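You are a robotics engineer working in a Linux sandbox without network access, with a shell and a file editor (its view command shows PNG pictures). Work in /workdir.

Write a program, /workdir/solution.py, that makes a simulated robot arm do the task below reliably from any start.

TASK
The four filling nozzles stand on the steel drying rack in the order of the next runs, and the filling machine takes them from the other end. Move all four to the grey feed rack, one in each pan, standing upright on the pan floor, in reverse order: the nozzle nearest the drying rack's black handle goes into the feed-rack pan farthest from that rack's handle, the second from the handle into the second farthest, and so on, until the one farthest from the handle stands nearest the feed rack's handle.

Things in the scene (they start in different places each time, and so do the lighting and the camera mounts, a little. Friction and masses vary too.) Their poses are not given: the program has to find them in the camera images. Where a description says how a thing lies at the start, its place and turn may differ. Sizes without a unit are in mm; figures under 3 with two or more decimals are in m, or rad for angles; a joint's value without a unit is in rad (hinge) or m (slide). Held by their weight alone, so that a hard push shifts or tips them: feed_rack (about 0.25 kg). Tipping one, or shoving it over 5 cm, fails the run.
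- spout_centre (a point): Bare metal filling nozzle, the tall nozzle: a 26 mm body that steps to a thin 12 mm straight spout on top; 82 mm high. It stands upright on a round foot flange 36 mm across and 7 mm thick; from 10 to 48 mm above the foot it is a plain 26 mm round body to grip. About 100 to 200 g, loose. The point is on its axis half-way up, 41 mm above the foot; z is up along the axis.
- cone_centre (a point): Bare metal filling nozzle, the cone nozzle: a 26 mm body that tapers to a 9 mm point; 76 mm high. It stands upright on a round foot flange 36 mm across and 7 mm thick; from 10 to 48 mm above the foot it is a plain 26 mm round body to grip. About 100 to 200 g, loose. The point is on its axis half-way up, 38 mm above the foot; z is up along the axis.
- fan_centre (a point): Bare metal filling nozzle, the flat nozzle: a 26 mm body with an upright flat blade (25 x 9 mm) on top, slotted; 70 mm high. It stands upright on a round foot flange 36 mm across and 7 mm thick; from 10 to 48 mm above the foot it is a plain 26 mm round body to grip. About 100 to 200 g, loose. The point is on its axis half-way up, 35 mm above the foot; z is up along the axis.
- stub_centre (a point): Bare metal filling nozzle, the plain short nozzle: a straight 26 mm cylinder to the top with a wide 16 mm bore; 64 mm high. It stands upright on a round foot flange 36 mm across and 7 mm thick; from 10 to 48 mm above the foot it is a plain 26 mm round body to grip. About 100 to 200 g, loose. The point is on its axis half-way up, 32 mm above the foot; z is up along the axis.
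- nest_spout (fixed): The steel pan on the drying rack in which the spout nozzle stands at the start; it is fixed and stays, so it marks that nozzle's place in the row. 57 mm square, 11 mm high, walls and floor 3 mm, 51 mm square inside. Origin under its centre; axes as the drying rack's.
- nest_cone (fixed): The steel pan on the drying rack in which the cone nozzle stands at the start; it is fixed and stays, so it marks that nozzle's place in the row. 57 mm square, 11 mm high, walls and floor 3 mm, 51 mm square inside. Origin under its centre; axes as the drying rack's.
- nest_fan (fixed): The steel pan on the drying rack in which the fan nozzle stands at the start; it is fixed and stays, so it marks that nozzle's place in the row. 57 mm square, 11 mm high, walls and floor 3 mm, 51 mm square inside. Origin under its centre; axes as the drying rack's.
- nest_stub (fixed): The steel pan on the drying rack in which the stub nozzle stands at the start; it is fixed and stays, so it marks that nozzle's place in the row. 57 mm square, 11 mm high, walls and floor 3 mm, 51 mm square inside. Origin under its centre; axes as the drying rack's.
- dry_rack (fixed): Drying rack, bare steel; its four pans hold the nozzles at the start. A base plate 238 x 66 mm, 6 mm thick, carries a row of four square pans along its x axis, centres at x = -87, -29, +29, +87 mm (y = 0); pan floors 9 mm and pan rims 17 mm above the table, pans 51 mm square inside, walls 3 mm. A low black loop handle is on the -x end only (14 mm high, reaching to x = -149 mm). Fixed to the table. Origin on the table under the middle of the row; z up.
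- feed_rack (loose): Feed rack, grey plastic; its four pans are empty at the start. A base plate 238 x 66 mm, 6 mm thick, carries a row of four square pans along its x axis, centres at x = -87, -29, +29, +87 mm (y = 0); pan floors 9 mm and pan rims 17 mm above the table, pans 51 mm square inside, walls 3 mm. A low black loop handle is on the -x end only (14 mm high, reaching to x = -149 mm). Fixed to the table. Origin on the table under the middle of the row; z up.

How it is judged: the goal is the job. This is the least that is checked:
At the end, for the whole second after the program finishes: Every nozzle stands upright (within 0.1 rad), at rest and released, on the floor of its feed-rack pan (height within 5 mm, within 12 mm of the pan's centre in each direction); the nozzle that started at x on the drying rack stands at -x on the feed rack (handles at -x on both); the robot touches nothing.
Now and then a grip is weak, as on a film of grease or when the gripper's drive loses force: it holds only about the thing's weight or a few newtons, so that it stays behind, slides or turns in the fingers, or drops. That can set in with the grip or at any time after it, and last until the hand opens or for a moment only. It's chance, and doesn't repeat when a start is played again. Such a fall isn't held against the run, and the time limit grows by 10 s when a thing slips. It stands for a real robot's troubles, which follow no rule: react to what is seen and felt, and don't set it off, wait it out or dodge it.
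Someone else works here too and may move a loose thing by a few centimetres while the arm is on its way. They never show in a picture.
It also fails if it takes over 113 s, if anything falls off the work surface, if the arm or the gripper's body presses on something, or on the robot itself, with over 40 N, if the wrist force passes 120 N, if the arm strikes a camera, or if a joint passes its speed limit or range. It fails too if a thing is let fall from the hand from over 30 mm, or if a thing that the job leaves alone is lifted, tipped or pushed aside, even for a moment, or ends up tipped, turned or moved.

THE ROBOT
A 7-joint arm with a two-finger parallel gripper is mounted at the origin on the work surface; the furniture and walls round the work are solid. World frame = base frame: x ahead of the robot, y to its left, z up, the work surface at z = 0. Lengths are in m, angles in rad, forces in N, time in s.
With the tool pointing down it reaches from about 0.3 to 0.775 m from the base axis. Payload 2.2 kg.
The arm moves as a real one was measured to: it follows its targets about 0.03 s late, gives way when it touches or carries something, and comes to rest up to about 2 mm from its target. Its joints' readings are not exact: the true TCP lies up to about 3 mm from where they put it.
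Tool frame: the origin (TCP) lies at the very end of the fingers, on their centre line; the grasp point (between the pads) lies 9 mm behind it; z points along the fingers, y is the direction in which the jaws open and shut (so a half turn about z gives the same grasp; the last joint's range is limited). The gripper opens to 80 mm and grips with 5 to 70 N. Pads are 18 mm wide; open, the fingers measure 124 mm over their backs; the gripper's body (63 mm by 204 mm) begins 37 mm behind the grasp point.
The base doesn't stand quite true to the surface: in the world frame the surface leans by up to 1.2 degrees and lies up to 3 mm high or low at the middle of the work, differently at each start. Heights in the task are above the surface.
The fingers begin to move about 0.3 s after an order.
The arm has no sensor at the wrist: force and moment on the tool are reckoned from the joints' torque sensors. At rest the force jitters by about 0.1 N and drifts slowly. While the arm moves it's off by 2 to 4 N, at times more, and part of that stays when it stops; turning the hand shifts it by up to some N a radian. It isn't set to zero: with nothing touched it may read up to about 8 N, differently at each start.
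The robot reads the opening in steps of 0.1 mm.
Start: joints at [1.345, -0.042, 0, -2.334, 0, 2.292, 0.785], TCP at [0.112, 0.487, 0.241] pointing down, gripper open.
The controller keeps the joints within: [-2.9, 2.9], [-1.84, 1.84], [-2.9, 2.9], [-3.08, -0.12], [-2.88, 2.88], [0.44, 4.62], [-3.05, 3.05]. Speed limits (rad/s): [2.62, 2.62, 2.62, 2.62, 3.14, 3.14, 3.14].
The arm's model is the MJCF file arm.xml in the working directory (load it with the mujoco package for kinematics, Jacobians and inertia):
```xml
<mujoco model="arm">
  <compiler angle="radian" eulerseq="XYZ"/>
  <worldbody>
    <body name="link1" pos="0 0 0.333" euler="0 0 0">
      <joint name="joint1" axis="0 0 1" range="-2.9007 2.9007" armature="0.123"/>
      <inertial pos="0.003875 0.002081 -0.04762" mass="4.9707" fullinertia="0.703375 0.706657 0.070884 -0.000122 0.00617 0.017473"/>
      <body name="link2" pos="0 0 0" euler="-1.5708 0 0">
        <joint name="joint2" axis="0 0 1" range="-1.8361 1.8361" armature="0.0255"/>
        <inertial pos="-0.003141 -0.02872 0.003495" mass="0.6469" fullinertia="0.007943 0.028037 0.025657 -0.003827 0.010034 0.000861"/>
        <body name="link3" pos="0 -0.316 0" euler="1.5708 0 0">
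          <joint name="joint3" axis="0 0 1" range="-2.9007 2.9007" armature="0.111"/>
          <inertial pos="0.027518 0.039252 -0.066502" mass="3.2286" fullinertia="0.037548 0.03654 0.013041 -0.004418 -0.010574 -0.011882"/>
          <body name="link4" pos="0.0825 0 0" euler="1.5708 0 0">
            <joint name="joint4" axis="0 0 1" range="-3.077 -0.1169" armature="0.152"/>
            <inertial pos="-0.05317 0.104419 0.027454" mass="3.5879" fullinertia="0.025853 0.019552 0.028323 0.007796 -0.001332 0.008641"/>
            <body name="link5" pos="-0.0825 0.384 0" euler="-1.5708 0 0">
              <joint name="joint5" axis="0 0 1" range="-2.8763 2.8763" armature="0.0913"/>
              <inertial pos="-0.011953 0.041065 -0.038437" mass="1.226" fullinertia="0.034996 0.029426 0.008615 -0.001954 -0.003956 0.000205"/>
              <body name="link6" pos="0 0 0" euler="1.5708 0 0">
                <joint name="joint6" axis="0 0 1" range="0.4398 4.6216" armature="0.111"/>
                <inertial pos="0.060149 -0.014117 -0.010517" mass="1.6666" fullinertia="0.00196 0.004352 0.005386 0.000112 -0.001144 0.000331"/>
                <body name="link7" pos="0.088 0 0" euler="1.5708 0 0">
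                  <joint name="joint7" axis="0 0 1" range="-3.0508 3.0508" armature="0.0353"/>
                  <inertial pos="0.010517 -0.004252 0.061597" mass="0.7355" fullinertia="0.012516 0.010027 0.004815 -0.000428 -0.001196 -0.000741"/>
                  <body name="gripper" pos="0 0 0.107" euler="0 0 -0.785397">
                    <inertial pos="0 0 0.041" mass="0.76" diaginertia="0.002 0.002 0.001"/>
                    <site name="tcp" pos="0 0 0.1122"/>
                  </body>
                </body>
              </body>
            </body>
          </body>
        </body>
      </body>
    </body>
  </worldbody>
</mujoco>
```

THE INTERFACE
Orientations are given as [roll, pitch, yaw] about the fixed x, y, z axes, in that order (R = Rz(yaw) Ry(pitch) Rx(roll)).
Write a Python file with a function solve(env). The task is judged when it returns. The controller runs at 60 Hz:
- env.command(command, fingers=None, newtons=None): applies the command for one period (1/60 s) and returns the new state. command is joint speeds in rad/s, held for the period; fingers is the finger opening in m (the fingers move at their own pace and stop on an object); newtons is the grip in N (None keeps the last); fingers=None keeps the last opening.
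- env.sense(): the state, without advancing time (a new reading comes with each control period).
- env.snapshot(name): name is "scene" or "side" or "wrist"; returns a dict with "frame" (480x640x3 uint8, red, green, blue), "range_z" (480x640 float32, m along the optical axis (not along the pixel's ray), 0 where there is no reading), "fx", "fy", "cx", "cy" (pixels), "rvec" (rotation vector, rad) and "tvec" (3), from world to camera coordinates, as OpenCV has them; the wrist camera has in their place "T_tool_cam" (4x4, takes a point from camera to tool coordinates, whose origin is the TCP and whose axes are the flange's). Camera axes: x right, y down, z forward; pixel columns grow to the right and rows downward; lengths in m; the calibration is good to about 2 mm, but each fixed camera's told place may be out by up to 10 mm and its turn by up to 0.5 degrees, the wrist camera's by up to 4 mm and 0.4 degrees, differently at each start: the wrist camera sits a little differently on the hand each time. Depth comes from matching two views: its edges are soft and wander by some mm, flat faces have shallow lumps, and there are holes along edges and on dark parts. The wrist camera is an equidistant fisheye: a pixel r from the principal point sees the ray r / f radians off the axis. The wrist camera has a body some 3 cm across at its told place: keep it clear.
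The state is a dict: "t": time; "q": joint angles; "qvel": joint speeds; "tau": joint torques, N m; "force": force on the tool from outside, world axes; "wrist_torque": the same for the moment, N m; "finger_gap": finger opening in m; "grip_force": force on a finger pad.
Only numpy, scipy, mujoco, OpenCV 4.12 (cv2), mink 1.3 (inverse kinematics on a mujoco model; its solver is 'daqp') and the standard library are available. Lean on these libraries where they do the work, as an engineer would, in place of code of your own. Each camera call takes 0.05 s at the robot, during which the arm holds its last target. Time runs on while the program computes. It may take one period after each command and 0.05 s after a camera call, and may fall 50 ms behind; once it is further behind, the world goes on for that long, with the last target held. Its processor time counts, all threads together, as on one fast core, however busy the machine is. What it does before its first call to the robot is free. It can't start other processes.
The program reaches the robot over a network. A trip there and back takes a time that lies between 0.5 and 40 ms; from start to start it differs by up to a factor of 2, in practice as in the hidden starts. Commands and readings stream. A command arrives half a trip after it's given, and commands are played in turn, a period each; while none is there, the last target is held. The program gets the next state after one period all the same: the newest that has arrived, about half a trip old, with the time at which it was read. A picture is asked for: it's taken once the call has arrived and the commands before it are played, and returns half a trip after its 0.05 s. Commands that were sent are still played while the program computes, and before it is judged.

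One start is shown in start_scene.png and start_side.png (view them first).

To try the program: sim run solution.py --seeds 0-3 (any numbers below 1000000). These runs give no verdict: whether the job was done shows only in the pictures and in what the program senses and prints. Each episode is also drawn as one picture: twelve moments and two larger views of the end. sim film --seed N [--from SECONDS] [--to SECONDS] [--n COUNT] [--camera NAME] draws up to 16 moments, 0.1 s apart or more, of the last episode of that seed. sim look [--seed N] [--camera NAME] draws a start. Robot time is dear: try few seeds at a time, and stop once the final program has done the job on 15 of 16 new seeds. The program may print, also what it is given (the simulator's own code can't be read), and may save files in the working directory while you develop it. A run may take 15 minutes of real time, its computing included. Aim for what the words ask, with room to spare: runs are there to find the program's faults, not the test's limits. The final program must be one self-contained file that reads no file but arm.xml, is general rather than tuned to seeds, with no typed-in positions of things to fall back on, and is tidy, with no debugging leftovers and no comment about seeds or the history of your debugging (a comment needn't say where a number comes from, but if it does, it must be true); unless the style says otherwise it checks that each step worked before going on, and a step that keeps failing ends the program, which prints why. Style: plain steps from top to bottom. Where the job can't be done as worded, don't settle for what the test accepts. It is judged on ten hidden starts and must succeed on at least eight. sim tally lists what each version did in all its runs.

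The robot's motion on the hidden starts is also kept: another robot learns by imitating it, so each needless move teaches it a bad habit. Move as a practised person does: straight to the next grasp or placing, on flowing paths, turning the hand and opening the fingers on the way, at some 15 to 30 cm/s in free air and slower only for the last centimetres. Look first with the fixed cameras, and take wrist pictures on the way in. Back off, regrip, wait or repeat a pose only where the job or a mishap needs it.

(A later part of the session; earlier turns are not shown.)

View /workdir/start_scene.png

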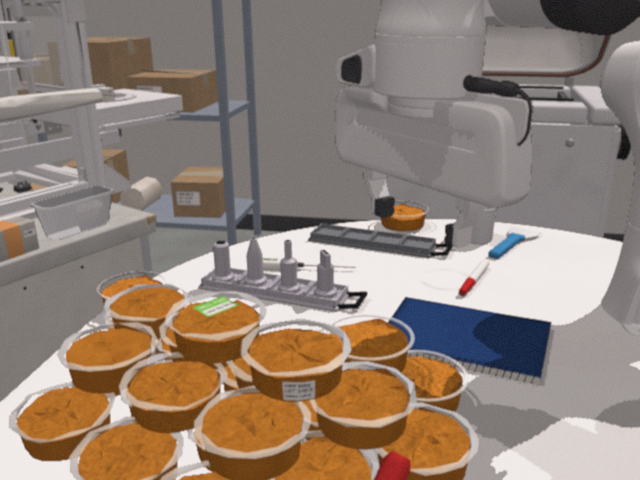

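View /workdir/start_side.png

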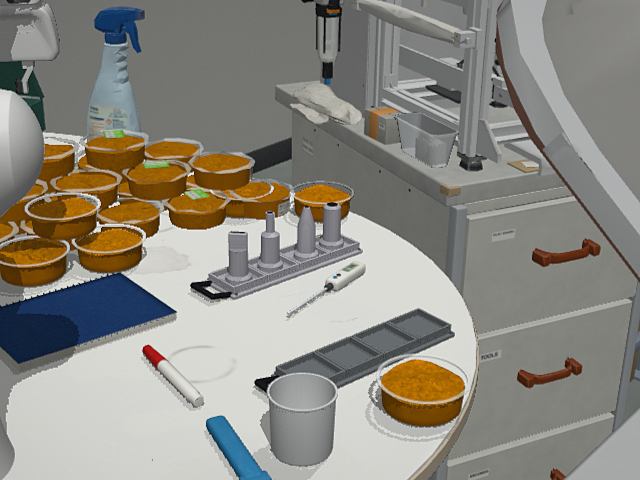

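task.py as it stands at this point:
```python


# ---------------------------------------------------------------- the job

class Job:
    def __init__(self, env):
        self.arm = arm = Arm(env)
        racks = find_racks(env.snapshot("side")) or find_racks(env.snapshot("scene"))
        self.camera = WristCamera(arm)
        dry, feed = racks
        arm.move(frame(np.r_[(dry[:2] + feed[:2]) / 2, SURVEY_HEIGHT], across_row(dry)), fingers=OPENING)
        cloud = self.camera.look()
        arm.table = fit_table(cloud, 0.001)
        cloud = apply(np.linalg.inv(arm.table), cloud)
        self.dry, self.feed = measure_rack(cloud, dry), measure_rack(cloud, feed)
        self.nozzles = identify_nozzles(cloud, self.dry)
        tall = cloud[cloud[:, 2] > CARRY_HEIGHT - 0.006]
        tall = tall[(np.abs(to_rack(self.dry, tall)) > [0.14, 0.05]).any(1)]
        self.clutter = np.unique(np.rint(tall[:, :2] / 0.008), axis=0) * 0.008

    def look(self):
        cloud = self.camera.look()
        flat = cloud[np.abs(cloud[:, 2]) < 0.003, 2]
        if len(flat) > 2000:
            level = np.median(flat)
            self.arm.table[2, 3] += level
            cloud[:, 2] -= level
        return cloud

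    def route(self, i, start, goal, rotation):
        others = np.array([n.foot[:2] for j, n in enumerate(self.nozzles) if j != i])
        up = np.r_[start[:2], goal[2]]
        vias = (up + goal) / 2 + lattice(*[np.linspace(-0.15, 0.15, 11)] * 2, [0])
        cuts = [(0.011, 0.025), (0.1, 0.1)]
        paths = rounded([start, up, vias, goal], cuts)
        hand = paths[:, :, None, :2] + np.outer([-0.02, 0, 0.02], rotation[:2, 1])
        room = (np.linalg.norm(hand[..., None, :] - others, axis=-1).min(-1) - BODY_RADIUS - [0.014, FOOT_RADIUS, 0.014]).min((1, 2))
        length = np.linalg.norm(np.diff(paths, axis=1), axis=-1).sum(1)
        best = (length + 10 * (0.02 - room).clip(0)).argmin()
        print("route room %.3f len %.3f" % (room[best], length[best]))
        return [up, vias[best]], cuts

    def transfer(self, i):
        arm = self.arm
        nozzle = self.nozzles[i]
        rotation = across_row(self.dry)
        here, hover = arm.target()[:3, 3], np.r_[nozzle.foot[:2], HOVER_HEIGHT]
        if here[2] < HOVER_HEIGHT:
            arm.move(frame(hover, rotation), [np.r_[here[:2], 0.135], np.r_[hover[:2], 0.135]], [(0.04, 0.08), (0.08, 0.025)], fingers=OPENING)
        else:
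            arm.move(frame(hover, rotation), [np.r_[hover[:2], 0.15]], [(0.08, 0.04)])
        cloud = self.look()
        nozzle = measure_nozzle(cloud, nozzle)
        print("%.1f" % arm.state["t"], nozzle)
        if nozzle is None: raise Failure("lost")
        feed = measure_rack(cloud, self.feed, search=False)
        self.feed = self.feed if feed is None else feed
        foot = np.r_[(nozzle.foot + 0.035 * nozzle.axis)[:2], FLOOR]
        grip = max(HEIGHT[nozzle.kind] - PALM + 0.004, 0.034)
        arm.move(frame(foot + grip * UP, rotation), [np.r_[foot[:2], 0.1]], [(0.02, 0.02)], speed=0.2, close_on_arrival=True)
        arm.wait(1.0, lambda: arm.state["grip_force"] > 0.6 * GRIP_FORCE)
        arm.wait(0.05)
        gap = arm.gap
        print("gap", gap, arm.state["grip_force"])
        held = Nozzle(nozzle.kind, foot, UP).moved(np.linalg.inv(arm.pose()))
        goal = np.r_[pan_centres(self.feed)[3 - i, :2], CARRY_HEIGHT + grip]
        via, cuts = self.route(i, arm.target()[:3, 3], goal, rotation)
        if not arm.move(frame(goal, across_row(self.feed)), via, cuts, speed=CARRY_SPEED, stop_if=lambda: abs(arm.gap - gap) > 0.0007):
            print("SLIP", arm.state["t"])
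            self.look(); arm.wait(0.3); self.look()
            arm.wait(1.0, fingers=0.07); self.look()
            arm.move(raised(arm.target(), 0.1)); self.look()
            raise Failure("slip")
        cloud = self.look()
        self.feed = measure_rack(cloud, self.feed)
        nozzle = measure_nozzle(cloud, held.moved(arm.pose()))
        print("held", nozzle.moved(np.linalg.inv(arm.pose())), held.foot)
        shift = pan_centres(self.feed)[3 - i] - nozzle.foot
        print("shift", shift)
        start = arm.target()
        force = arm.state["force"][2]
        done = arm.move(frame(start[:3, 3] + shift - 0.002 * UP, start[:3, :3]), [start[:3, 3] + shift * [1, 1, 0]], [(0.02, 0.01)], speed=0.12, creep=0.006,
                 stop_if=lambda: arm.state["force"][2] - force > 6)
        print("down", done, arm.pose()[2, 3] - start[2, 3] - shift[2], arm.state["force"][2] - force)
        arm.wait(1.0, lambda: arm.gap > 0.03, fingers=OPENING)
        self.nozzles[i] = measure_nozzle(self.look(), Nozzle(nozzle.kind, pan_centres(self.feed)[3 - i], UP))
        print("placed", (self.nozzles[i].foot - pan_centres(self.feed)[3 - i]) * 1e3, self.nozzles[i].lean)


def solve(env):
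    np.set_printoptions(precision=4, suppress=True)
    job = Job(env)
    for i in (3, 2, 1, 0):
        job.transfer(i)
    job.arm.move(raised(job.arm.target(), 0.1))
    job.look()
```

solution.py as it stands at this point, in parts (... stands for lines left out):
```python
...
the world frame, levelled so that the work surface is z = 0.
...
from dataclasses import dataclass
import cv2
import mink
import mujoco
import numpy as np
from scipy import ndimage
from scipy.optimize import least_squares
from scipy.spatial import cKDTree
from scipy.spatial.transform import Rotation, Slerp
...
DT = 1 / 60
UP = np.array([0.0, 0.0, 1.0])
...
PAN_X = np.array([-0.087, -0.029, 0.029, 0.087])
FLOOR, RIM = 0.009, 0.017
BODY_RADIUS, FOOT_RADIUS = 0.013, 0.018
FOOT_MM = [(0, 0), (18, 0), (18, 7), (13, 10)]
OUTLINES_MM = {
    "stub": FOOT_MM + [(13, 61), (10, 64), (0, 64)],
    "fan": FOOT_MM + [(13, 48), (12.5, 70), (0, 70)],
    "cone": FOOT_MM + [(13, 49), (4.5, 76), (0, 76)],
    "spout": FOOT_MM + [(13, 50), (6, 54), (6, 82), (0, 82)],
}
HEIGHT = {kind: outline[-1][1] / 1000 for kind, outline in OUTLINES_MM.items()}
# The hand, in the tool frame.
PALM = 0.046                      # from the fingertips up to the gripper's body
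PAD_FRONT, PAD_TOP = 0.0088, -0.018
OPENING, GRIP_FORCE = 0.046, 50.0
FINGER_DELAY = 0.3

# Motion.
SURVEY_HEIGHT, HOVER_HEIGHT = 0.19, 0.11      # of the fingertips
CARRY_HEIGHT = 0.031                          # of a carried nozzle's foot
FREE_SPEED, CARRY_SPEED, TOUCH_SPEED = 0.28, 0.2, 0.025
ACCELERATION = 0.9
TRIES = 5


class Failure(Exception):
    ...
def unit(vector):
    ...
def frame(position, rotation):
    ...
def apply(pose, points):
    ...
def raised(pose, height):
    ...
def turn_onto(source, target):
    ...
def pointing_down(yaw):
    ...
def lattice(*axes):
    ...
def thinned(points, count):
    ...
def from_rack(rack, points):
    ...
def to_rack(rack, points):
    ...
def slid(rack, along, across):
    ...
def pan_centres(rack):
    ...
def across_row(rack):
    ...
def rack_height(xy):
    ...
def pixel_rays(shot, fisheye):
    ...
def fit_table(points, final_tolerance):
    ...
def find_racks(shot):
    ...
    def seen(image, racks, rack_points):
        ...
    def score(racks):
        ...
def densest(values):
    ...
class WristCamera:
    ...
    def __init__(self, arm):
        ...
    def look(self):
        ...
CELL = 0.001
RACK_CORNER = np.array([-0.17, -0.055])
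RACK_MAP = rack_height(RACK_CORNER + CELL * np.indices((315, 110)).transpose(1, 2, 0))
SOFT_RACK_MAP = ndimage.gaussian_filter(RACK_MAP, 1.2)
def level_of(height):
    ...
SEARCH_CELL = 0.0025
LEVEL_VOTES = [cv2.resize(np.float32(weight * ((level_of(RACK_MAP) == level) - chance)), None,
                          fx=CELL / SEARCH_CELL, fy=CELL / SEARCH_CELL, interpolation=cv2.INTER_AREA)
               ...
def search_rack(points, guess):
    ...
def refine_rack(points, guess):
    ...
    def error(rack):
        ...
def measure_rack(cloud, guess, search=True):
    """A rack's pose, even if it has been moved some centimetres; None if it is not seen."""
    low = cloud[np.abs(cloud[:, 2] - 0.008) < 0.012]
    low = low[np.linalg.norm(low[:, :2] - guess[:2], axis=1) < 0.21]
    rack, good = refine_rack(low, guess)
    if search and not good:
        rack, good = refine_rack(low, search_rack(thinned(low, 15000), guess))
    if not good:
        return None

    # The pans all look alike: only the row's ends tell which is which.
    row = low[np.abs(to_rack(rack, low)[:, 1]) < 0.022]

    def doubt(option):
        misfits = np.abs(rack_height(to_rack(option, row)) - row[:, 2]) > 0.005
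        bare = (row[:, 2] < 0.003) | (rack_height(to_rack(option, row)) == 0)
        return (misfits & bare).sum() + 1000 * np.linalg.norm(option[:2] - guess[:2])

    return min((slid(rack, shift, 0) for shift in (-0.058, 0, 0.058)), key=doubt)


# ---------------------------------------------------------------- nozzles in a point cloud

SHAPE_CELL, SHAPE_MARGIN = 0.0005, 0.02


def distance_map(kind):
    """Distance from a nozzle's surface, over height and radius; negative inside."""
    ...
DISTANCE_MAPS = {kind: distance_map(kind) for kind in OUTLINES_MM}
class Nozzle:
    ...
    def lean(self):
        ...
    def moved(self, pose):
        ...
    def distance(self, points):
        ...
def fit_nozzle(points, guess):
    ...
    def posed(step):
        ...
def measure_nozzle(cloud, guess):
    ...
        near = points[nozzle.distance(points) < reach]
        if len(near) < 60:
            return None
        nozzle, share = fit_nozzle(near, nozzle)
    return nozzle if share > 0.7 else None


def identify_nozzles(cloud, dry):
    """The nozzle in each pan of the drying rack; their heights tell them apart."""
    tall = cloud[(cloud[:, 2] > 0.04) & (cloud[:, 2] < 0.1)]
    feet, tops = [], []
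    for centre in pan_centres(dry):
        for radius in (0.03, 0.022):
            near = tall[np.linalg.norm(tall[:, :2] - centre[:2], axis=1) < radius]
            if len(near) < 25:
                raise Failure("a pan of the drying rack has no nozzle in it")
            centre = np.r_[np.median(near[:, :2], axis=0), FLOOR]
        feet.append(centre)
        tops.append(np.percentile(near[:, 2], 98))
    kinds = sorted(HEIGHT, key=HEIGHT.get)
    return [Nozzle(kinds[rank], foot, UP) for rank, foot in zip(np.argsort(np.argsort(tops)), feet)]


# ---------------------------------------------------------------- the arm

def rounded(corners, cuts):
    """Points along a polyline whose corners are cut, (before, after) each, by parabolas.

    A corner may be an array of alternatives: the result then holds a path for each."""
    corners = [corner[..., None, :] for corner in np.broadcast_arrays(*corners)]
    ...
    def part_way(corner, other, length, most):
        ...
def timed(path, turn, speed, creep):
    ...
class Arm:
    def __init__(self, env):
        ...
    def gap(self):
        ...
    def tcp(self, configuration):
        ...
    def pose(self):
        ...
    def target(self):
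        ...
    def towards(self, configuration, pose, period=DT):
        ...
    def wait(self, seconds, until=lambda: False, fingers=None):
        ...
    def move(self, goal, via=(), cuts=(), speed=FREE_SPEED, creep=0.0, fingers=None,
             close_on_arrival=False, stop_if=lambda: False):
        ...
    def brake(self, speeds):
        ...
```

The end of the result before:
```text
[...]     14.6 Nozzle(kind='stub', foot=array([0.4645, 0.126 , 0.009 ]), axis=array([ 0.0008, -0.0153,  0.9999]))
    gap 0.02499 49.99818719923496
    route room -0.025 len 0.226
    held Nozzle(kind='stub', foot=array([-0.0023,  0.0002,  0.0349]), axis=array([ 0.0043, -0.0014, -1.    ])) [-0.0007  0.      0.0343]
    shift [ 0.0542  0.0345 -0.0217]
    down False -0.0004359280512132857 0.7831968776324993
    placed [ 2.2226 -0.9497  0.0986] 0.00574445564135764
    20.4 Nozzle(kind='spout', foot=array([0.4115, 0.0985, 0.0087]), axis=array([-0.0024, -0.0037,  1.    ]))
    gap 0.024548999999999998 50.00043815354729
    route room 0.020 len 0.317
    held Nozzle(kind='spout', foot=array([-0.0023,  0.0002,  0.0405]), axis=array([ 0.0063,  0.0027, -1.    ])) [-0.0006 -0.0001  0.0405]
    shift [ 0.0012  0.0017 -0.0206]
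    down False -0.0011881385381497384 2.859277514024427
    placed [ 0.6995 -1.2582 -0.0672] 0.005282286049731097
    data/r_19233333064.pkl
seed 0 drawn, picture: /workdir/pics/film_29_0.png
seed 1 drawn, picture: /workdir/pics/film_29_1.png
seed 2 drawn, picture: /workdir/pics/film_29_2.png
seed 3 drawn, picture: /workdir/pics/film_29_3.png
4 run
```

```bash
cd /workdir; cat > rp.py <<'E'
import pickle,sys,importlib
import numpy as np,cv2
import core as S
class E:
    def snapshot(s,n): return s.shot
    def sense(s): return s.st
def replay(fn,S=S):
    log,shots=pickle.load(open(fn,'rb')); e=E(); W=[s for s in shots if s[0]=='wrist']
    e.shot,e.st=W[0][1:]; a=S.Arm(e); cam=S.WristCamera(a); out=[]
    for k,(n,e.shot,e.st) in enumerate(W[1:]):
        c=cam.look()
        if k==0: a.table=S.fit_table(c,.001); c=cam.look()
        out.append((c,e.shot,e.st,a.pose()))
    return S.find_racks(shots[0][1]),out,log
def top(c,racks=()):
    im=np.zeros((480,480,3),'u1'); c=c[np.argsort(c[:,2])]; c=c[c[:,2]>-.01]; i=((.72-c[:,0])*1000).astype(int); j=((.44-c[:,1])*1000).astype(int); m=(i>=0)&(i<480)&(j>=0)&(j<480)
    im[i[m],j[m]]=cv2.applyColorMap(np.clip((c[m,2:]+.004)/.04*255,0,255).astype('u1'),cv2.COLORMAP_TURBO)[:,0]
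    for r in racks:
        if r is None: continue
        p=S.from_rack(r,np.array([[-.119,-.033,0],[.119,-.033,0],[.119,.033,0],[-.119,.033,0]])); cv2.polylines(im,[np.c_[(.44-p[:,1])*1000,(.72-p[:,0])*1000].astype('i4')],True,(255,255,255))
    return im
E
cat > v.py <<'E'
from rp import *
rows=[]
for fn,ks in(('data/r_19237224825.pkl',(0,1,2,4)),('data/r_19233333064.pkl',(0,1,2,7))):
    (dry,feed),o,log=replay(fn); feed=S.measure_rack(o[0][0],feed); r=[];r2=[]
    for k in ks:
        f=S.measure_rack(o[k][0],feed); print(k,f); r.append(top(o[k][0],[f])); r2.append(cv2.resize(o[k][1]['frame'][...,::-1],(480,360)))
    rows+=[np.hstack(r),np.hstack(r2)]
cv2.imwrite('a.png',np.vstack(rows))
(dry,feed),o,log=replay('data/r_19199200844.pkl'); dry=S.measure_rack(o[0][0],dry); N=S.identify_nozzles(o[0][0],dry); print(N)
cv2.imwrite('b.png',np.hstack([o[0][1]['frame'],o[4][1]['frame'],top(o[4][0])[...,::-1]])[...,::-1])
E
python v.py
```

View /workdir/a.png

View /workdir/b.png

```text
0 [0.44738698 0.34999448 0.42546621]
1 None
2 [0.3968412  0.32293172 0.41924588]
4 None
0 [0.42785225 0.33269956 0.34815727]
1 [0.42948042 0.33232053 0.34404159]
2 [0.37489569 0.30949209 0.34390271]
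7 [0.37550579 0.31432754 0.34141299]
[Nozzle(kind='cone', foot=array([0.37553401, 0.28665548, 0.009     ]), axis=array([0., 0., 1.])), Nozzle(kind='fan', foot=array([0.4249139 , 0.30094066, 0.009     ]), axis=array([0., 0., 1.])), Nozzle(kind='spout', foot=array([0.48014449, 0.31078056, 0.009     ]), axis=array([0., 0., 1.])), Nozzle(kind='stub', foot=array([0.53048586, 0.33015602, 0.009     ]), axis=array([0., 0., 1.]))]
```

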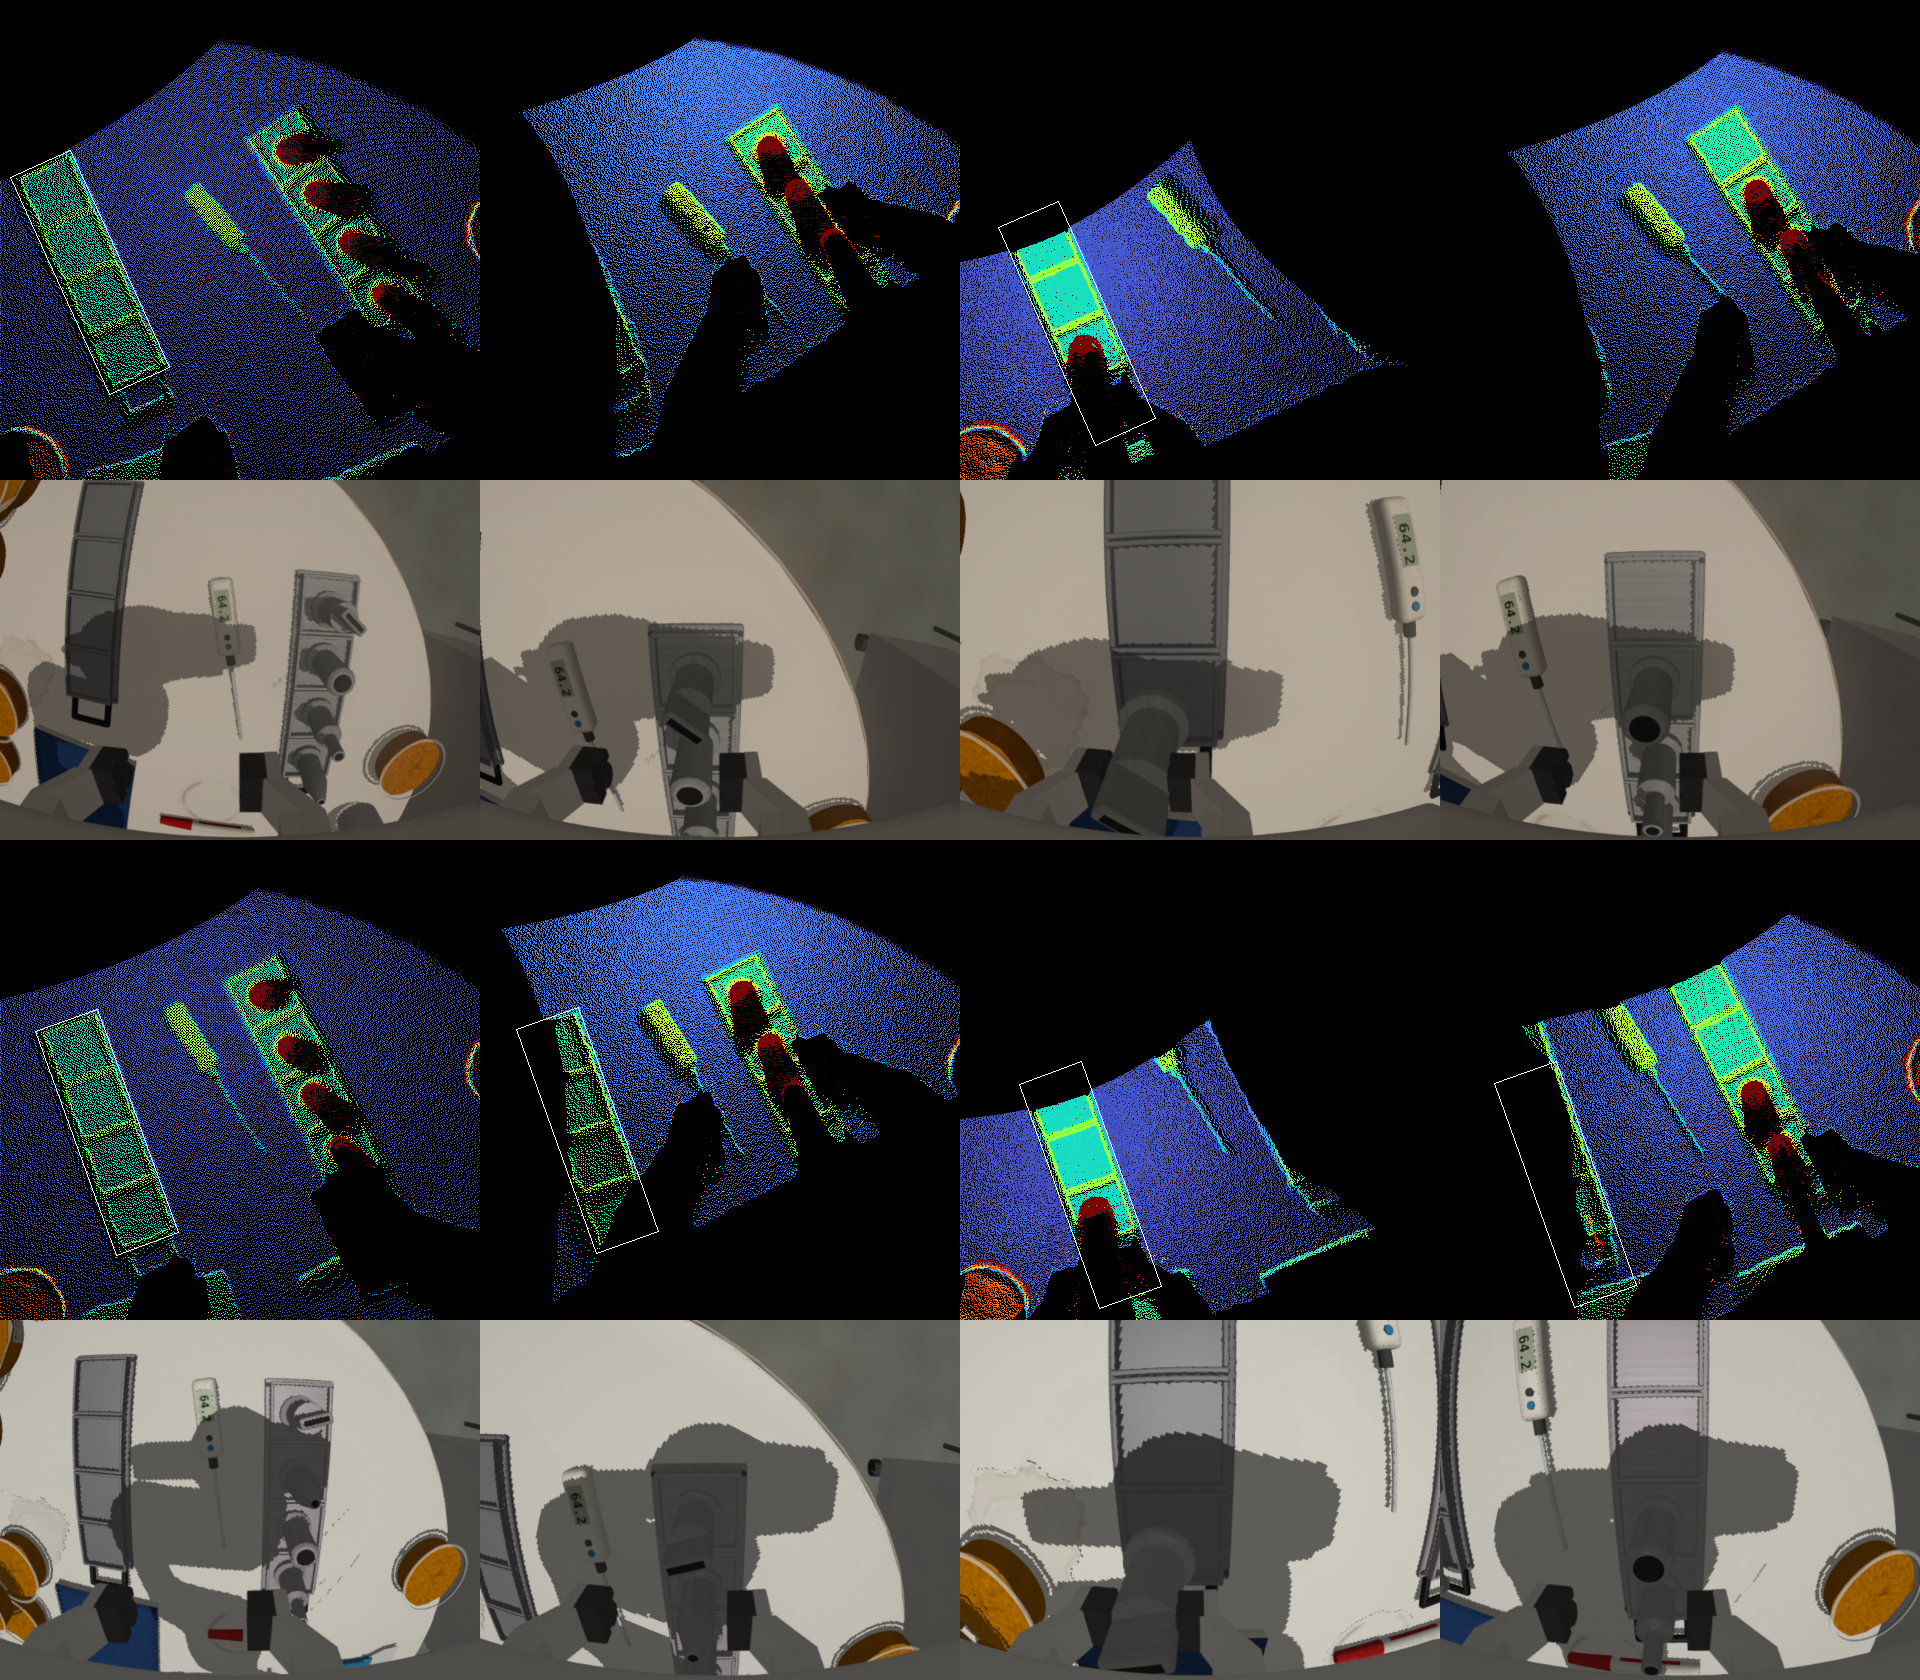

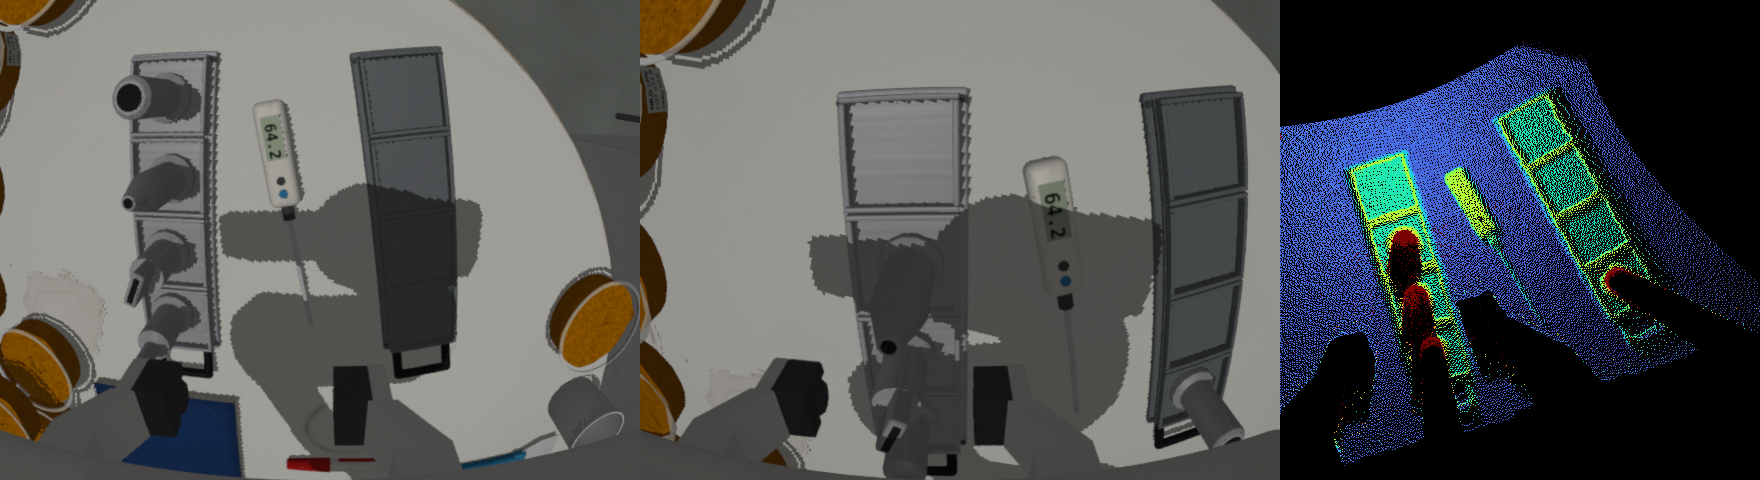

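```bash
cd /workdir; python - <<'E'
s=open('core.py').read()
a=s.index('    # The pans all look alike'); b=s.index('# ---------------------------------------------------------------- nozzles in')
s=s[:a]+'''    # The pans all look alike: a rack that was moved lengthwise may fit one pan off.
    row = low[np.abs(to_rack(rack, low)[:, 1]) < 0.022]

    def doubt(option):
        x = to_rack(option, row)[:, 0]
        bare = row[:, 2] < 0.003
        misfits = np.where(bare, np.abs(x) < 0.112, (x > 0.125) & (x < 0.16))
        return misfits.sum() + 2000 * abs(to_rack(guess, option)[0])

    options = [slid(rack, shift, 0) for shift in (-0.058, 0, 0.058)]
    return min((option for option in options if abs(to_rack(guess, option)[0]) < 0.048),
               key=doubt, default=None)


'''+s[b:]
a=s.index('def identify_nozzles'); b=s.index('# ---------------------------------------------------------------- the arm')
s=s[:a]+'''def identify_nozzle(cloud, pan):
    """The nozzle that stands in a pan, or None; its height tells which kind it is."""
    tall = cloud[(cloud[:, 2] > 0.04) & (cloud[:, 2] < 0.1)]
    foot = pan
    for radius in (0.03, 0.022):
        near = tall[np.linalg.norm(tall[:, :2] - foot[:2], axis=1) < radius]
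        if len(near) < 60:
            return None
        foot = np.r_[np.median(near[:, :2], axis=0), FLOOR]
    top = np.percentile(near[:, 2], 98) - FLOOR
    kind = min(HEIGHT, key=lambda kind: abs(HEIGHT[kind] - top))
    return measure_nozzle(cloud, Nozzle(kind, foot, UP))


'''+s[b:]
s=s.replace("SURVEY_HEIGHT, HOVER_HEIGHT = 0.19, 0.11 ","SURVEY_HEIGHT, HOVER_HEIGHT = 0.20, 0.11 ")
open('core.py','w').write(s)
t=open('task.py').read()
t=t.replace("np.r_[(dry[:2] + feed[:2]) / 2, SURVEY_HEIGHT], across_row(dry))","np.r_[(dry[:2] + feed[:2]) / 2, SURVEY_HEIGHT] - 0.025 * across_row(dry)[:, 0], across_row(dry))")
t=t.replace("identify_nozzles(cloud, self.dry)","[Nozzle('spout', p, UP) for p in pan_centres(self.dry)]")
t=t.replace("nozzle = measure_nozzle(cloud, nozzle)\n","nozzle = identify_nozzle(cloud, nozzle.foot)\n")
t=t.replace('print("%.1f" % arm.state["t"], nozzle)','print("%.1f" % arm.state["t"], nozzle.kind, end=" ")')
t=t.replace('        print("gap", gap, arm.state["grip_force"])\n','').replace('print("route room %.3f len %.3f" % (room[best], length[best]))','print("room %.3f" % room[best], end=" ")')
t=t.replace('print("held", nozzle.moved(np.linalg.inv(arm.pose())), held.foot)','print("slid", (nozzle.moved(np.linalg.inv(arm.pose())).foot - held.foot).round(3)*1e3, "lean %.2f" % nozzle.lean, end=" ")')
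t=t.replace('print("shift", shift)','print("shift", shift.round(3)*1e3, end=" ")').replace('print("down", done, arm.pose()[2, 3] - start[2, 3] - shift[2], arm.state["force"][2] - force)','print("down", done, "%.1f" % (1e3*(arm.pose()[2, 3] - start[2, 3] - shift[2])), end=" ")')
t=t.replace('* 1e3, self.nozzles[i].lean)','.round(3) * 1e3, "%.2f" % self.nozzles[i].lean)').replace(") .round",").round")
t=t.replace("abs(arm.gap - gap) > 0.0007","arm.gap < gap - 0.001")
t=t.replace("max(HEIGHT[nozzle.kind] - PALM + 0.004, 0.034)","0.04")
open('task.py','w').write(t)
E
cat core.py task.py wrap.py > dev.py; sim run dev.py --seeds 24-35 | grep -v drawn | sed 's/peaks (.*limit)//'
```

```text
seed 24: ran (24.97 s, 0.38 s of it while the program computed)
  : {'wrist_N': 9.64, 'joint_speed': 0.38}; upsets: ['feed_rack was moved 35 mm at 1.5 s']
  printed:
    3.7 spout room 0.021 slid [-1. -0.  3.] lean 0.00 shift [  2.  -2. -21.] down False -1.2 placed [ 1.  0. -1.] 0.01
    9.1 cone room 0.022 slid [-1. -0.  2.] lean 0.00 shift [  2.  -4. -20.] down True -1.6 placed [ 0. -1. -1.] 0.00
    14.0 stub room 0.021 slid [-1. -0.  2.] lean 0.01 shift [  1.  -3. -21.] down False -1.0 placed [ 1. -2. -1.] 0.01
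    18.9 fan room 0.020 slid [-2. -0.  1.] lean 0.01 shift [  2.  -1. -21.] down False -0.9 placed [ 0. -3. -0.] 0.05
    data/r_19601955290.pkl
seed 25: ran (26.62 s, 0.42 s of it while the program computed)
  : {'wrist_N': 11.42, 'joint_speed': 0.32}
  printed:
    3.6 stub room 0.028 slid [-1. -1.  3.] lean 0.00 shift [  2.   1. -19.] down False -0.9 placed [ 0.  1. -0.] 0.00
    9.6 spout room 0.024 slid [-1. -1.  2.] lean 0.01 shift [  1.   3. -19.] down False -1.1 placed [-0.  1. -0.] 0.00
    15.1 cone room 0.026 slid [-1. -0.  2.] lean 0.00 shift [  0.   4. -19.] down False -0.8 placed [-0.  1. -1.] 0.01
    20.5 fan room 0.023 slid [-1. -1.  1.] lean 0.01 shift [  1.   1. -19.] down False -1.6 placed [-0.  0. -0.] 0.01
    data/r_19603970292.pkl
seed 26: ran (24.11 s, 0.27 s of it while the program computed)
  : {'wrist_N': 13.84, 'joint_speed': 0.37}
  printed:
    3.3 fan room 0.022 slid [-1. -0.  2.] lean 0.01 shift [  4.   1. -22.] down False -0.1 placed [ 1. -1. -0.] 0.09
    8.8 stub room 0.023 slid [-1.  0.  3.] lean 0.01 shift [  2.   3. -20.] down False -0.1 placed [2. 0. 0.] 0.03
    13.4 spout room 0.021 slid [-1. -0.  1.] lean 0.01 shift [  0.   5. -20.] down False -0.4 placed [ 0.  1. -0.] 0.01
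    18.0 cone room 0.027 slid [-1. -0.  1.] lean 0.01 shift [ -1.   6. -19.] down False -1.7 placed [-0. -0. -0.] 0.01
    data/r_19608544885.pkl
seed 27: ran (25.72 s, 0.38 s of it while the program computed)
  : {'wrist_N': 10.57, 'joint_speed': 0.31}; upsets: ['feed_rack was moved 32 mm at 1.2 s']
  printed:
    3.5 stub room 0.020 slid [-1. -0.  2.] lean 0.01 shift [  3.  -4. -20.] down False -1.0 placed [ 2. -1. -0.] 0.01
    9.0 fan room 0.023 slid [-1.  0.  1.] lean 0.03 shift [  3.  -3. -20.] down False -0.5 placed [ 2. -1.  0.] 0.04
    14.2 spout room 0.024 slid [-2. -0.  1.] lean 0.01 shift [  2.   0. -20.] down False -1.0 placed [ 2. -1. -0.] 0.00
    19.5 cone room 0.020 slid [-2.  0.  1.] lean 0.00 shift [  2.   0. -19.] down False -1.5 placed [ 1. -1.  0.] 0.01
    data/r_19599010290.pkl
seed 28: ran (14.32 s, 0.08 s of it while the program computed)
  : {'wrist_N': 28.71, 'joint_speed': 0.34}
  printed:
    3.3 spout room 0.021 slid [-1. -0.  3.] lean 0.01 shift [  3.   1. -20.] down False -0.4 placed [ 1. -0. -0.] 0.01
    9.2 cone room 0.023 SLIP 10.525
    FAILURE slip
    data/r_19681166086.pkl
seed 29: ran (20.34 s, 0.25 s of it while the program computed)
  : {'wrist_N': 13.99, 'joint_speed': 0.32}
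  printed:
    3.5 fan room 0.021 slid [-1. -0.  2.] lean 0.01 shift [  1.   3. -20.] down False -0.3 placed [ 1. -0. -0.] 0.03
    9.5 cone room 0.025 slid [-1.  0.  2.] lean 0.01 shift [ -0.   5. -20.] down True -1.6 placed [-1.  2.  0.] 0.01
    15.1 stub room 0.027 SLIP 16.525
    FAILURE slip
    data/r_19667890750.pkl
seed 30: ran (25.6 s, 0.17 s of it while the program computed)
  : {'wrist_N': 16.62, 'joint_speed': 0.35}
  printed:
    3.7 stub room 0.026 slid [-1. -0.  2.] lean 0.00 shift [  3.   2. -20.] down False 0.2 placed [ 1.  1. -0.] 0.01
    9.4 spout room 0.025 slid [-1. -0.  1.] lean 0.01 shift [  2.   4. -20.] down False -0.0 placed [ 0.  1. -0.] 0.00
    14.5 fan room 0.023 slid [-1. -0.  2.] lean 0.00 shift [  0.   5. -20.] down True -1.7 placed [-0.  1.  0.] 0.02
    19.6 cone room 0.022 slid [-2. -0.  1.] lean 0.01 shift [  0.   5. -20.] down False -1.0 placed [ 0.  1. -0.] 0.00
    data/r_19674111624.pkl
seed 31: ran (25.52 s, 0.28 s of it while the program computed)
  : {'wrist_N': 12.79, 'joint_speed': 0.35}; upsets: ['feed_rack was moved 18 mm at 1.8 s']
  printed:
    3.6 spout room 0.022 slid [-1. -0.  2.] lean 0.00 shift [  2.  -4. -20.] down True -1.4 placed [ 1. -1. -0.] 0.00
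    9.0 cone room 0.028 slid [-1.  0.  1.] lean 0.01 shift [  2.  -4. -20.] down False -0.6 placed [ 2. -2.  0.] 0.00
    13.9 fan room 0.020 slid [-2.  0. -0.] lean 0.01 shift [  2.  -4. -20.] down False -0.6 placed [ 2. -2.  0.] 0.02
    19.2 stub room 0.020 slid [-2.  0.  1.] lean 0.01 shift [  2.   0. -19.] down True -1.6 placed [ 0. -2.  0.] 0.01
    data/r_19672306220.pkl
seed 32: ran (18.23 s, 0.12 s of it while the program computed)
  : {'wrist_N': 13.81, 'joint_speed': 0.33}
  printed:
    3.3 fan room 0.022 slid [-1.  0.  1.] lean 0.02 shift [  3.  -3. -22.] down False -0.3 placed [ 2. -1.  0.] 0.01
    8.4 spout room 0.023 slid [-1.  0.  1.] lean 0.01 shift [  1.  -4. -21.] down False -1.0 placed [ 2. -2. -0.] 0.00
    13.1 stub room 0.026 SLIP 14.5
    FAILURE slip
    data/r_19730692806.pkl
seed 33: ran (24.42 s, 0.48 s of it while the program computed)
  : {'wrist_N': 8.7, 'joint_speed': 0.34}; upsets: ['feed_rack was moved 18 mm at 3.9 s']
  printed:
    3.5 cone room 0.020 slid [-1. -0.  3.] lean 0.00 shift [ 19.  -1. -21.] down True -1.3 placed [ 1. -0. -0.] 0.01
    9.3 spout room 0.026 slid [-1. -0.  1.] lean 0.00 shift [  1.  -4. -21.] down True -1.6 placed [ 0. -1. -1.] 0.00
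    14.5 stub room 0.022 slid [-1. -1.  1.] lean 0.01 shift [  1.  -1. -20.] down False -1.6 placed [ 1. -2. -0.] 0.00
    19.9 fan room 0.021 slid [-2. -0. -0.] lean 0.01 Traceback (most recent call last):
      File "/workdir/dev.py", line 659, in solve
        try: _solve(r)
             ~~~~~~^^^
      File "/workdir/dev.py", line 644, in solve
        job.transfer(i)
        ~~~~~~~~~~~~^^^
      File "/workdir/dev.py", line 628, in transfer
        shift = pan_centres(self.feed)[3 - i] - nozzle.foot
                ~~~~~~~~~~~^^^^^^^^^^^
      File "/workdir/dev.py", line 108, in pan_centres
        return from_rack(rack, lattice(PAN_X, [0], [FLOOR]))
      File "/workdir/dev.py", line 92, in from_rack
        x, y, yaw = (rack[..., i, None] for i in range(3))
        ^^^^^^^^^
      File "/workdir/dev.py", line 92, in <genexpr>
        x, y, yaw = (rack[..., i, None] for i in range(3))
                     ~~~~^^^^^^^^^^^^^^
    TypeError: 'NoneType' object is not subscriptable
    
    data/r_19739858081.pkl
seed 34: ran (8.96 s, 0.27 s of it while the program computed)
  : {'wrist_N': 4.72, 'joint_speed': 0.32}
  printed:
    3.7 stub room 0.028 SLIP 5.1167
    FAILURE slip
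    data/r_19710250370.pkl
seed 35: ran (19.81 s, 0.17 s of it while the program computed)
  : {'wrist_N': 16.21, 'joint_speed': 0.35}; upsets: ['feed_rack was moved 22 mm at 1.5 s']
  printed:
    3.5 stub room 0.020 slid [-1. -0.  2.] lean 0.01 shift [  1.   3. -21.] down False 0.5 placed [1. 0. 0.] 0.01
    9.4 cone room 0.024 slid [-1. -0.  1.] lean 0.01 shift [  1.   5. -20.] down False -0.6 placed [ 1.  0. -0.] 0.01
    14.7 spout room 0.026 SLIP 16.025
    FAILURE slip
    data/r_19734855347.pkl
12 run
```

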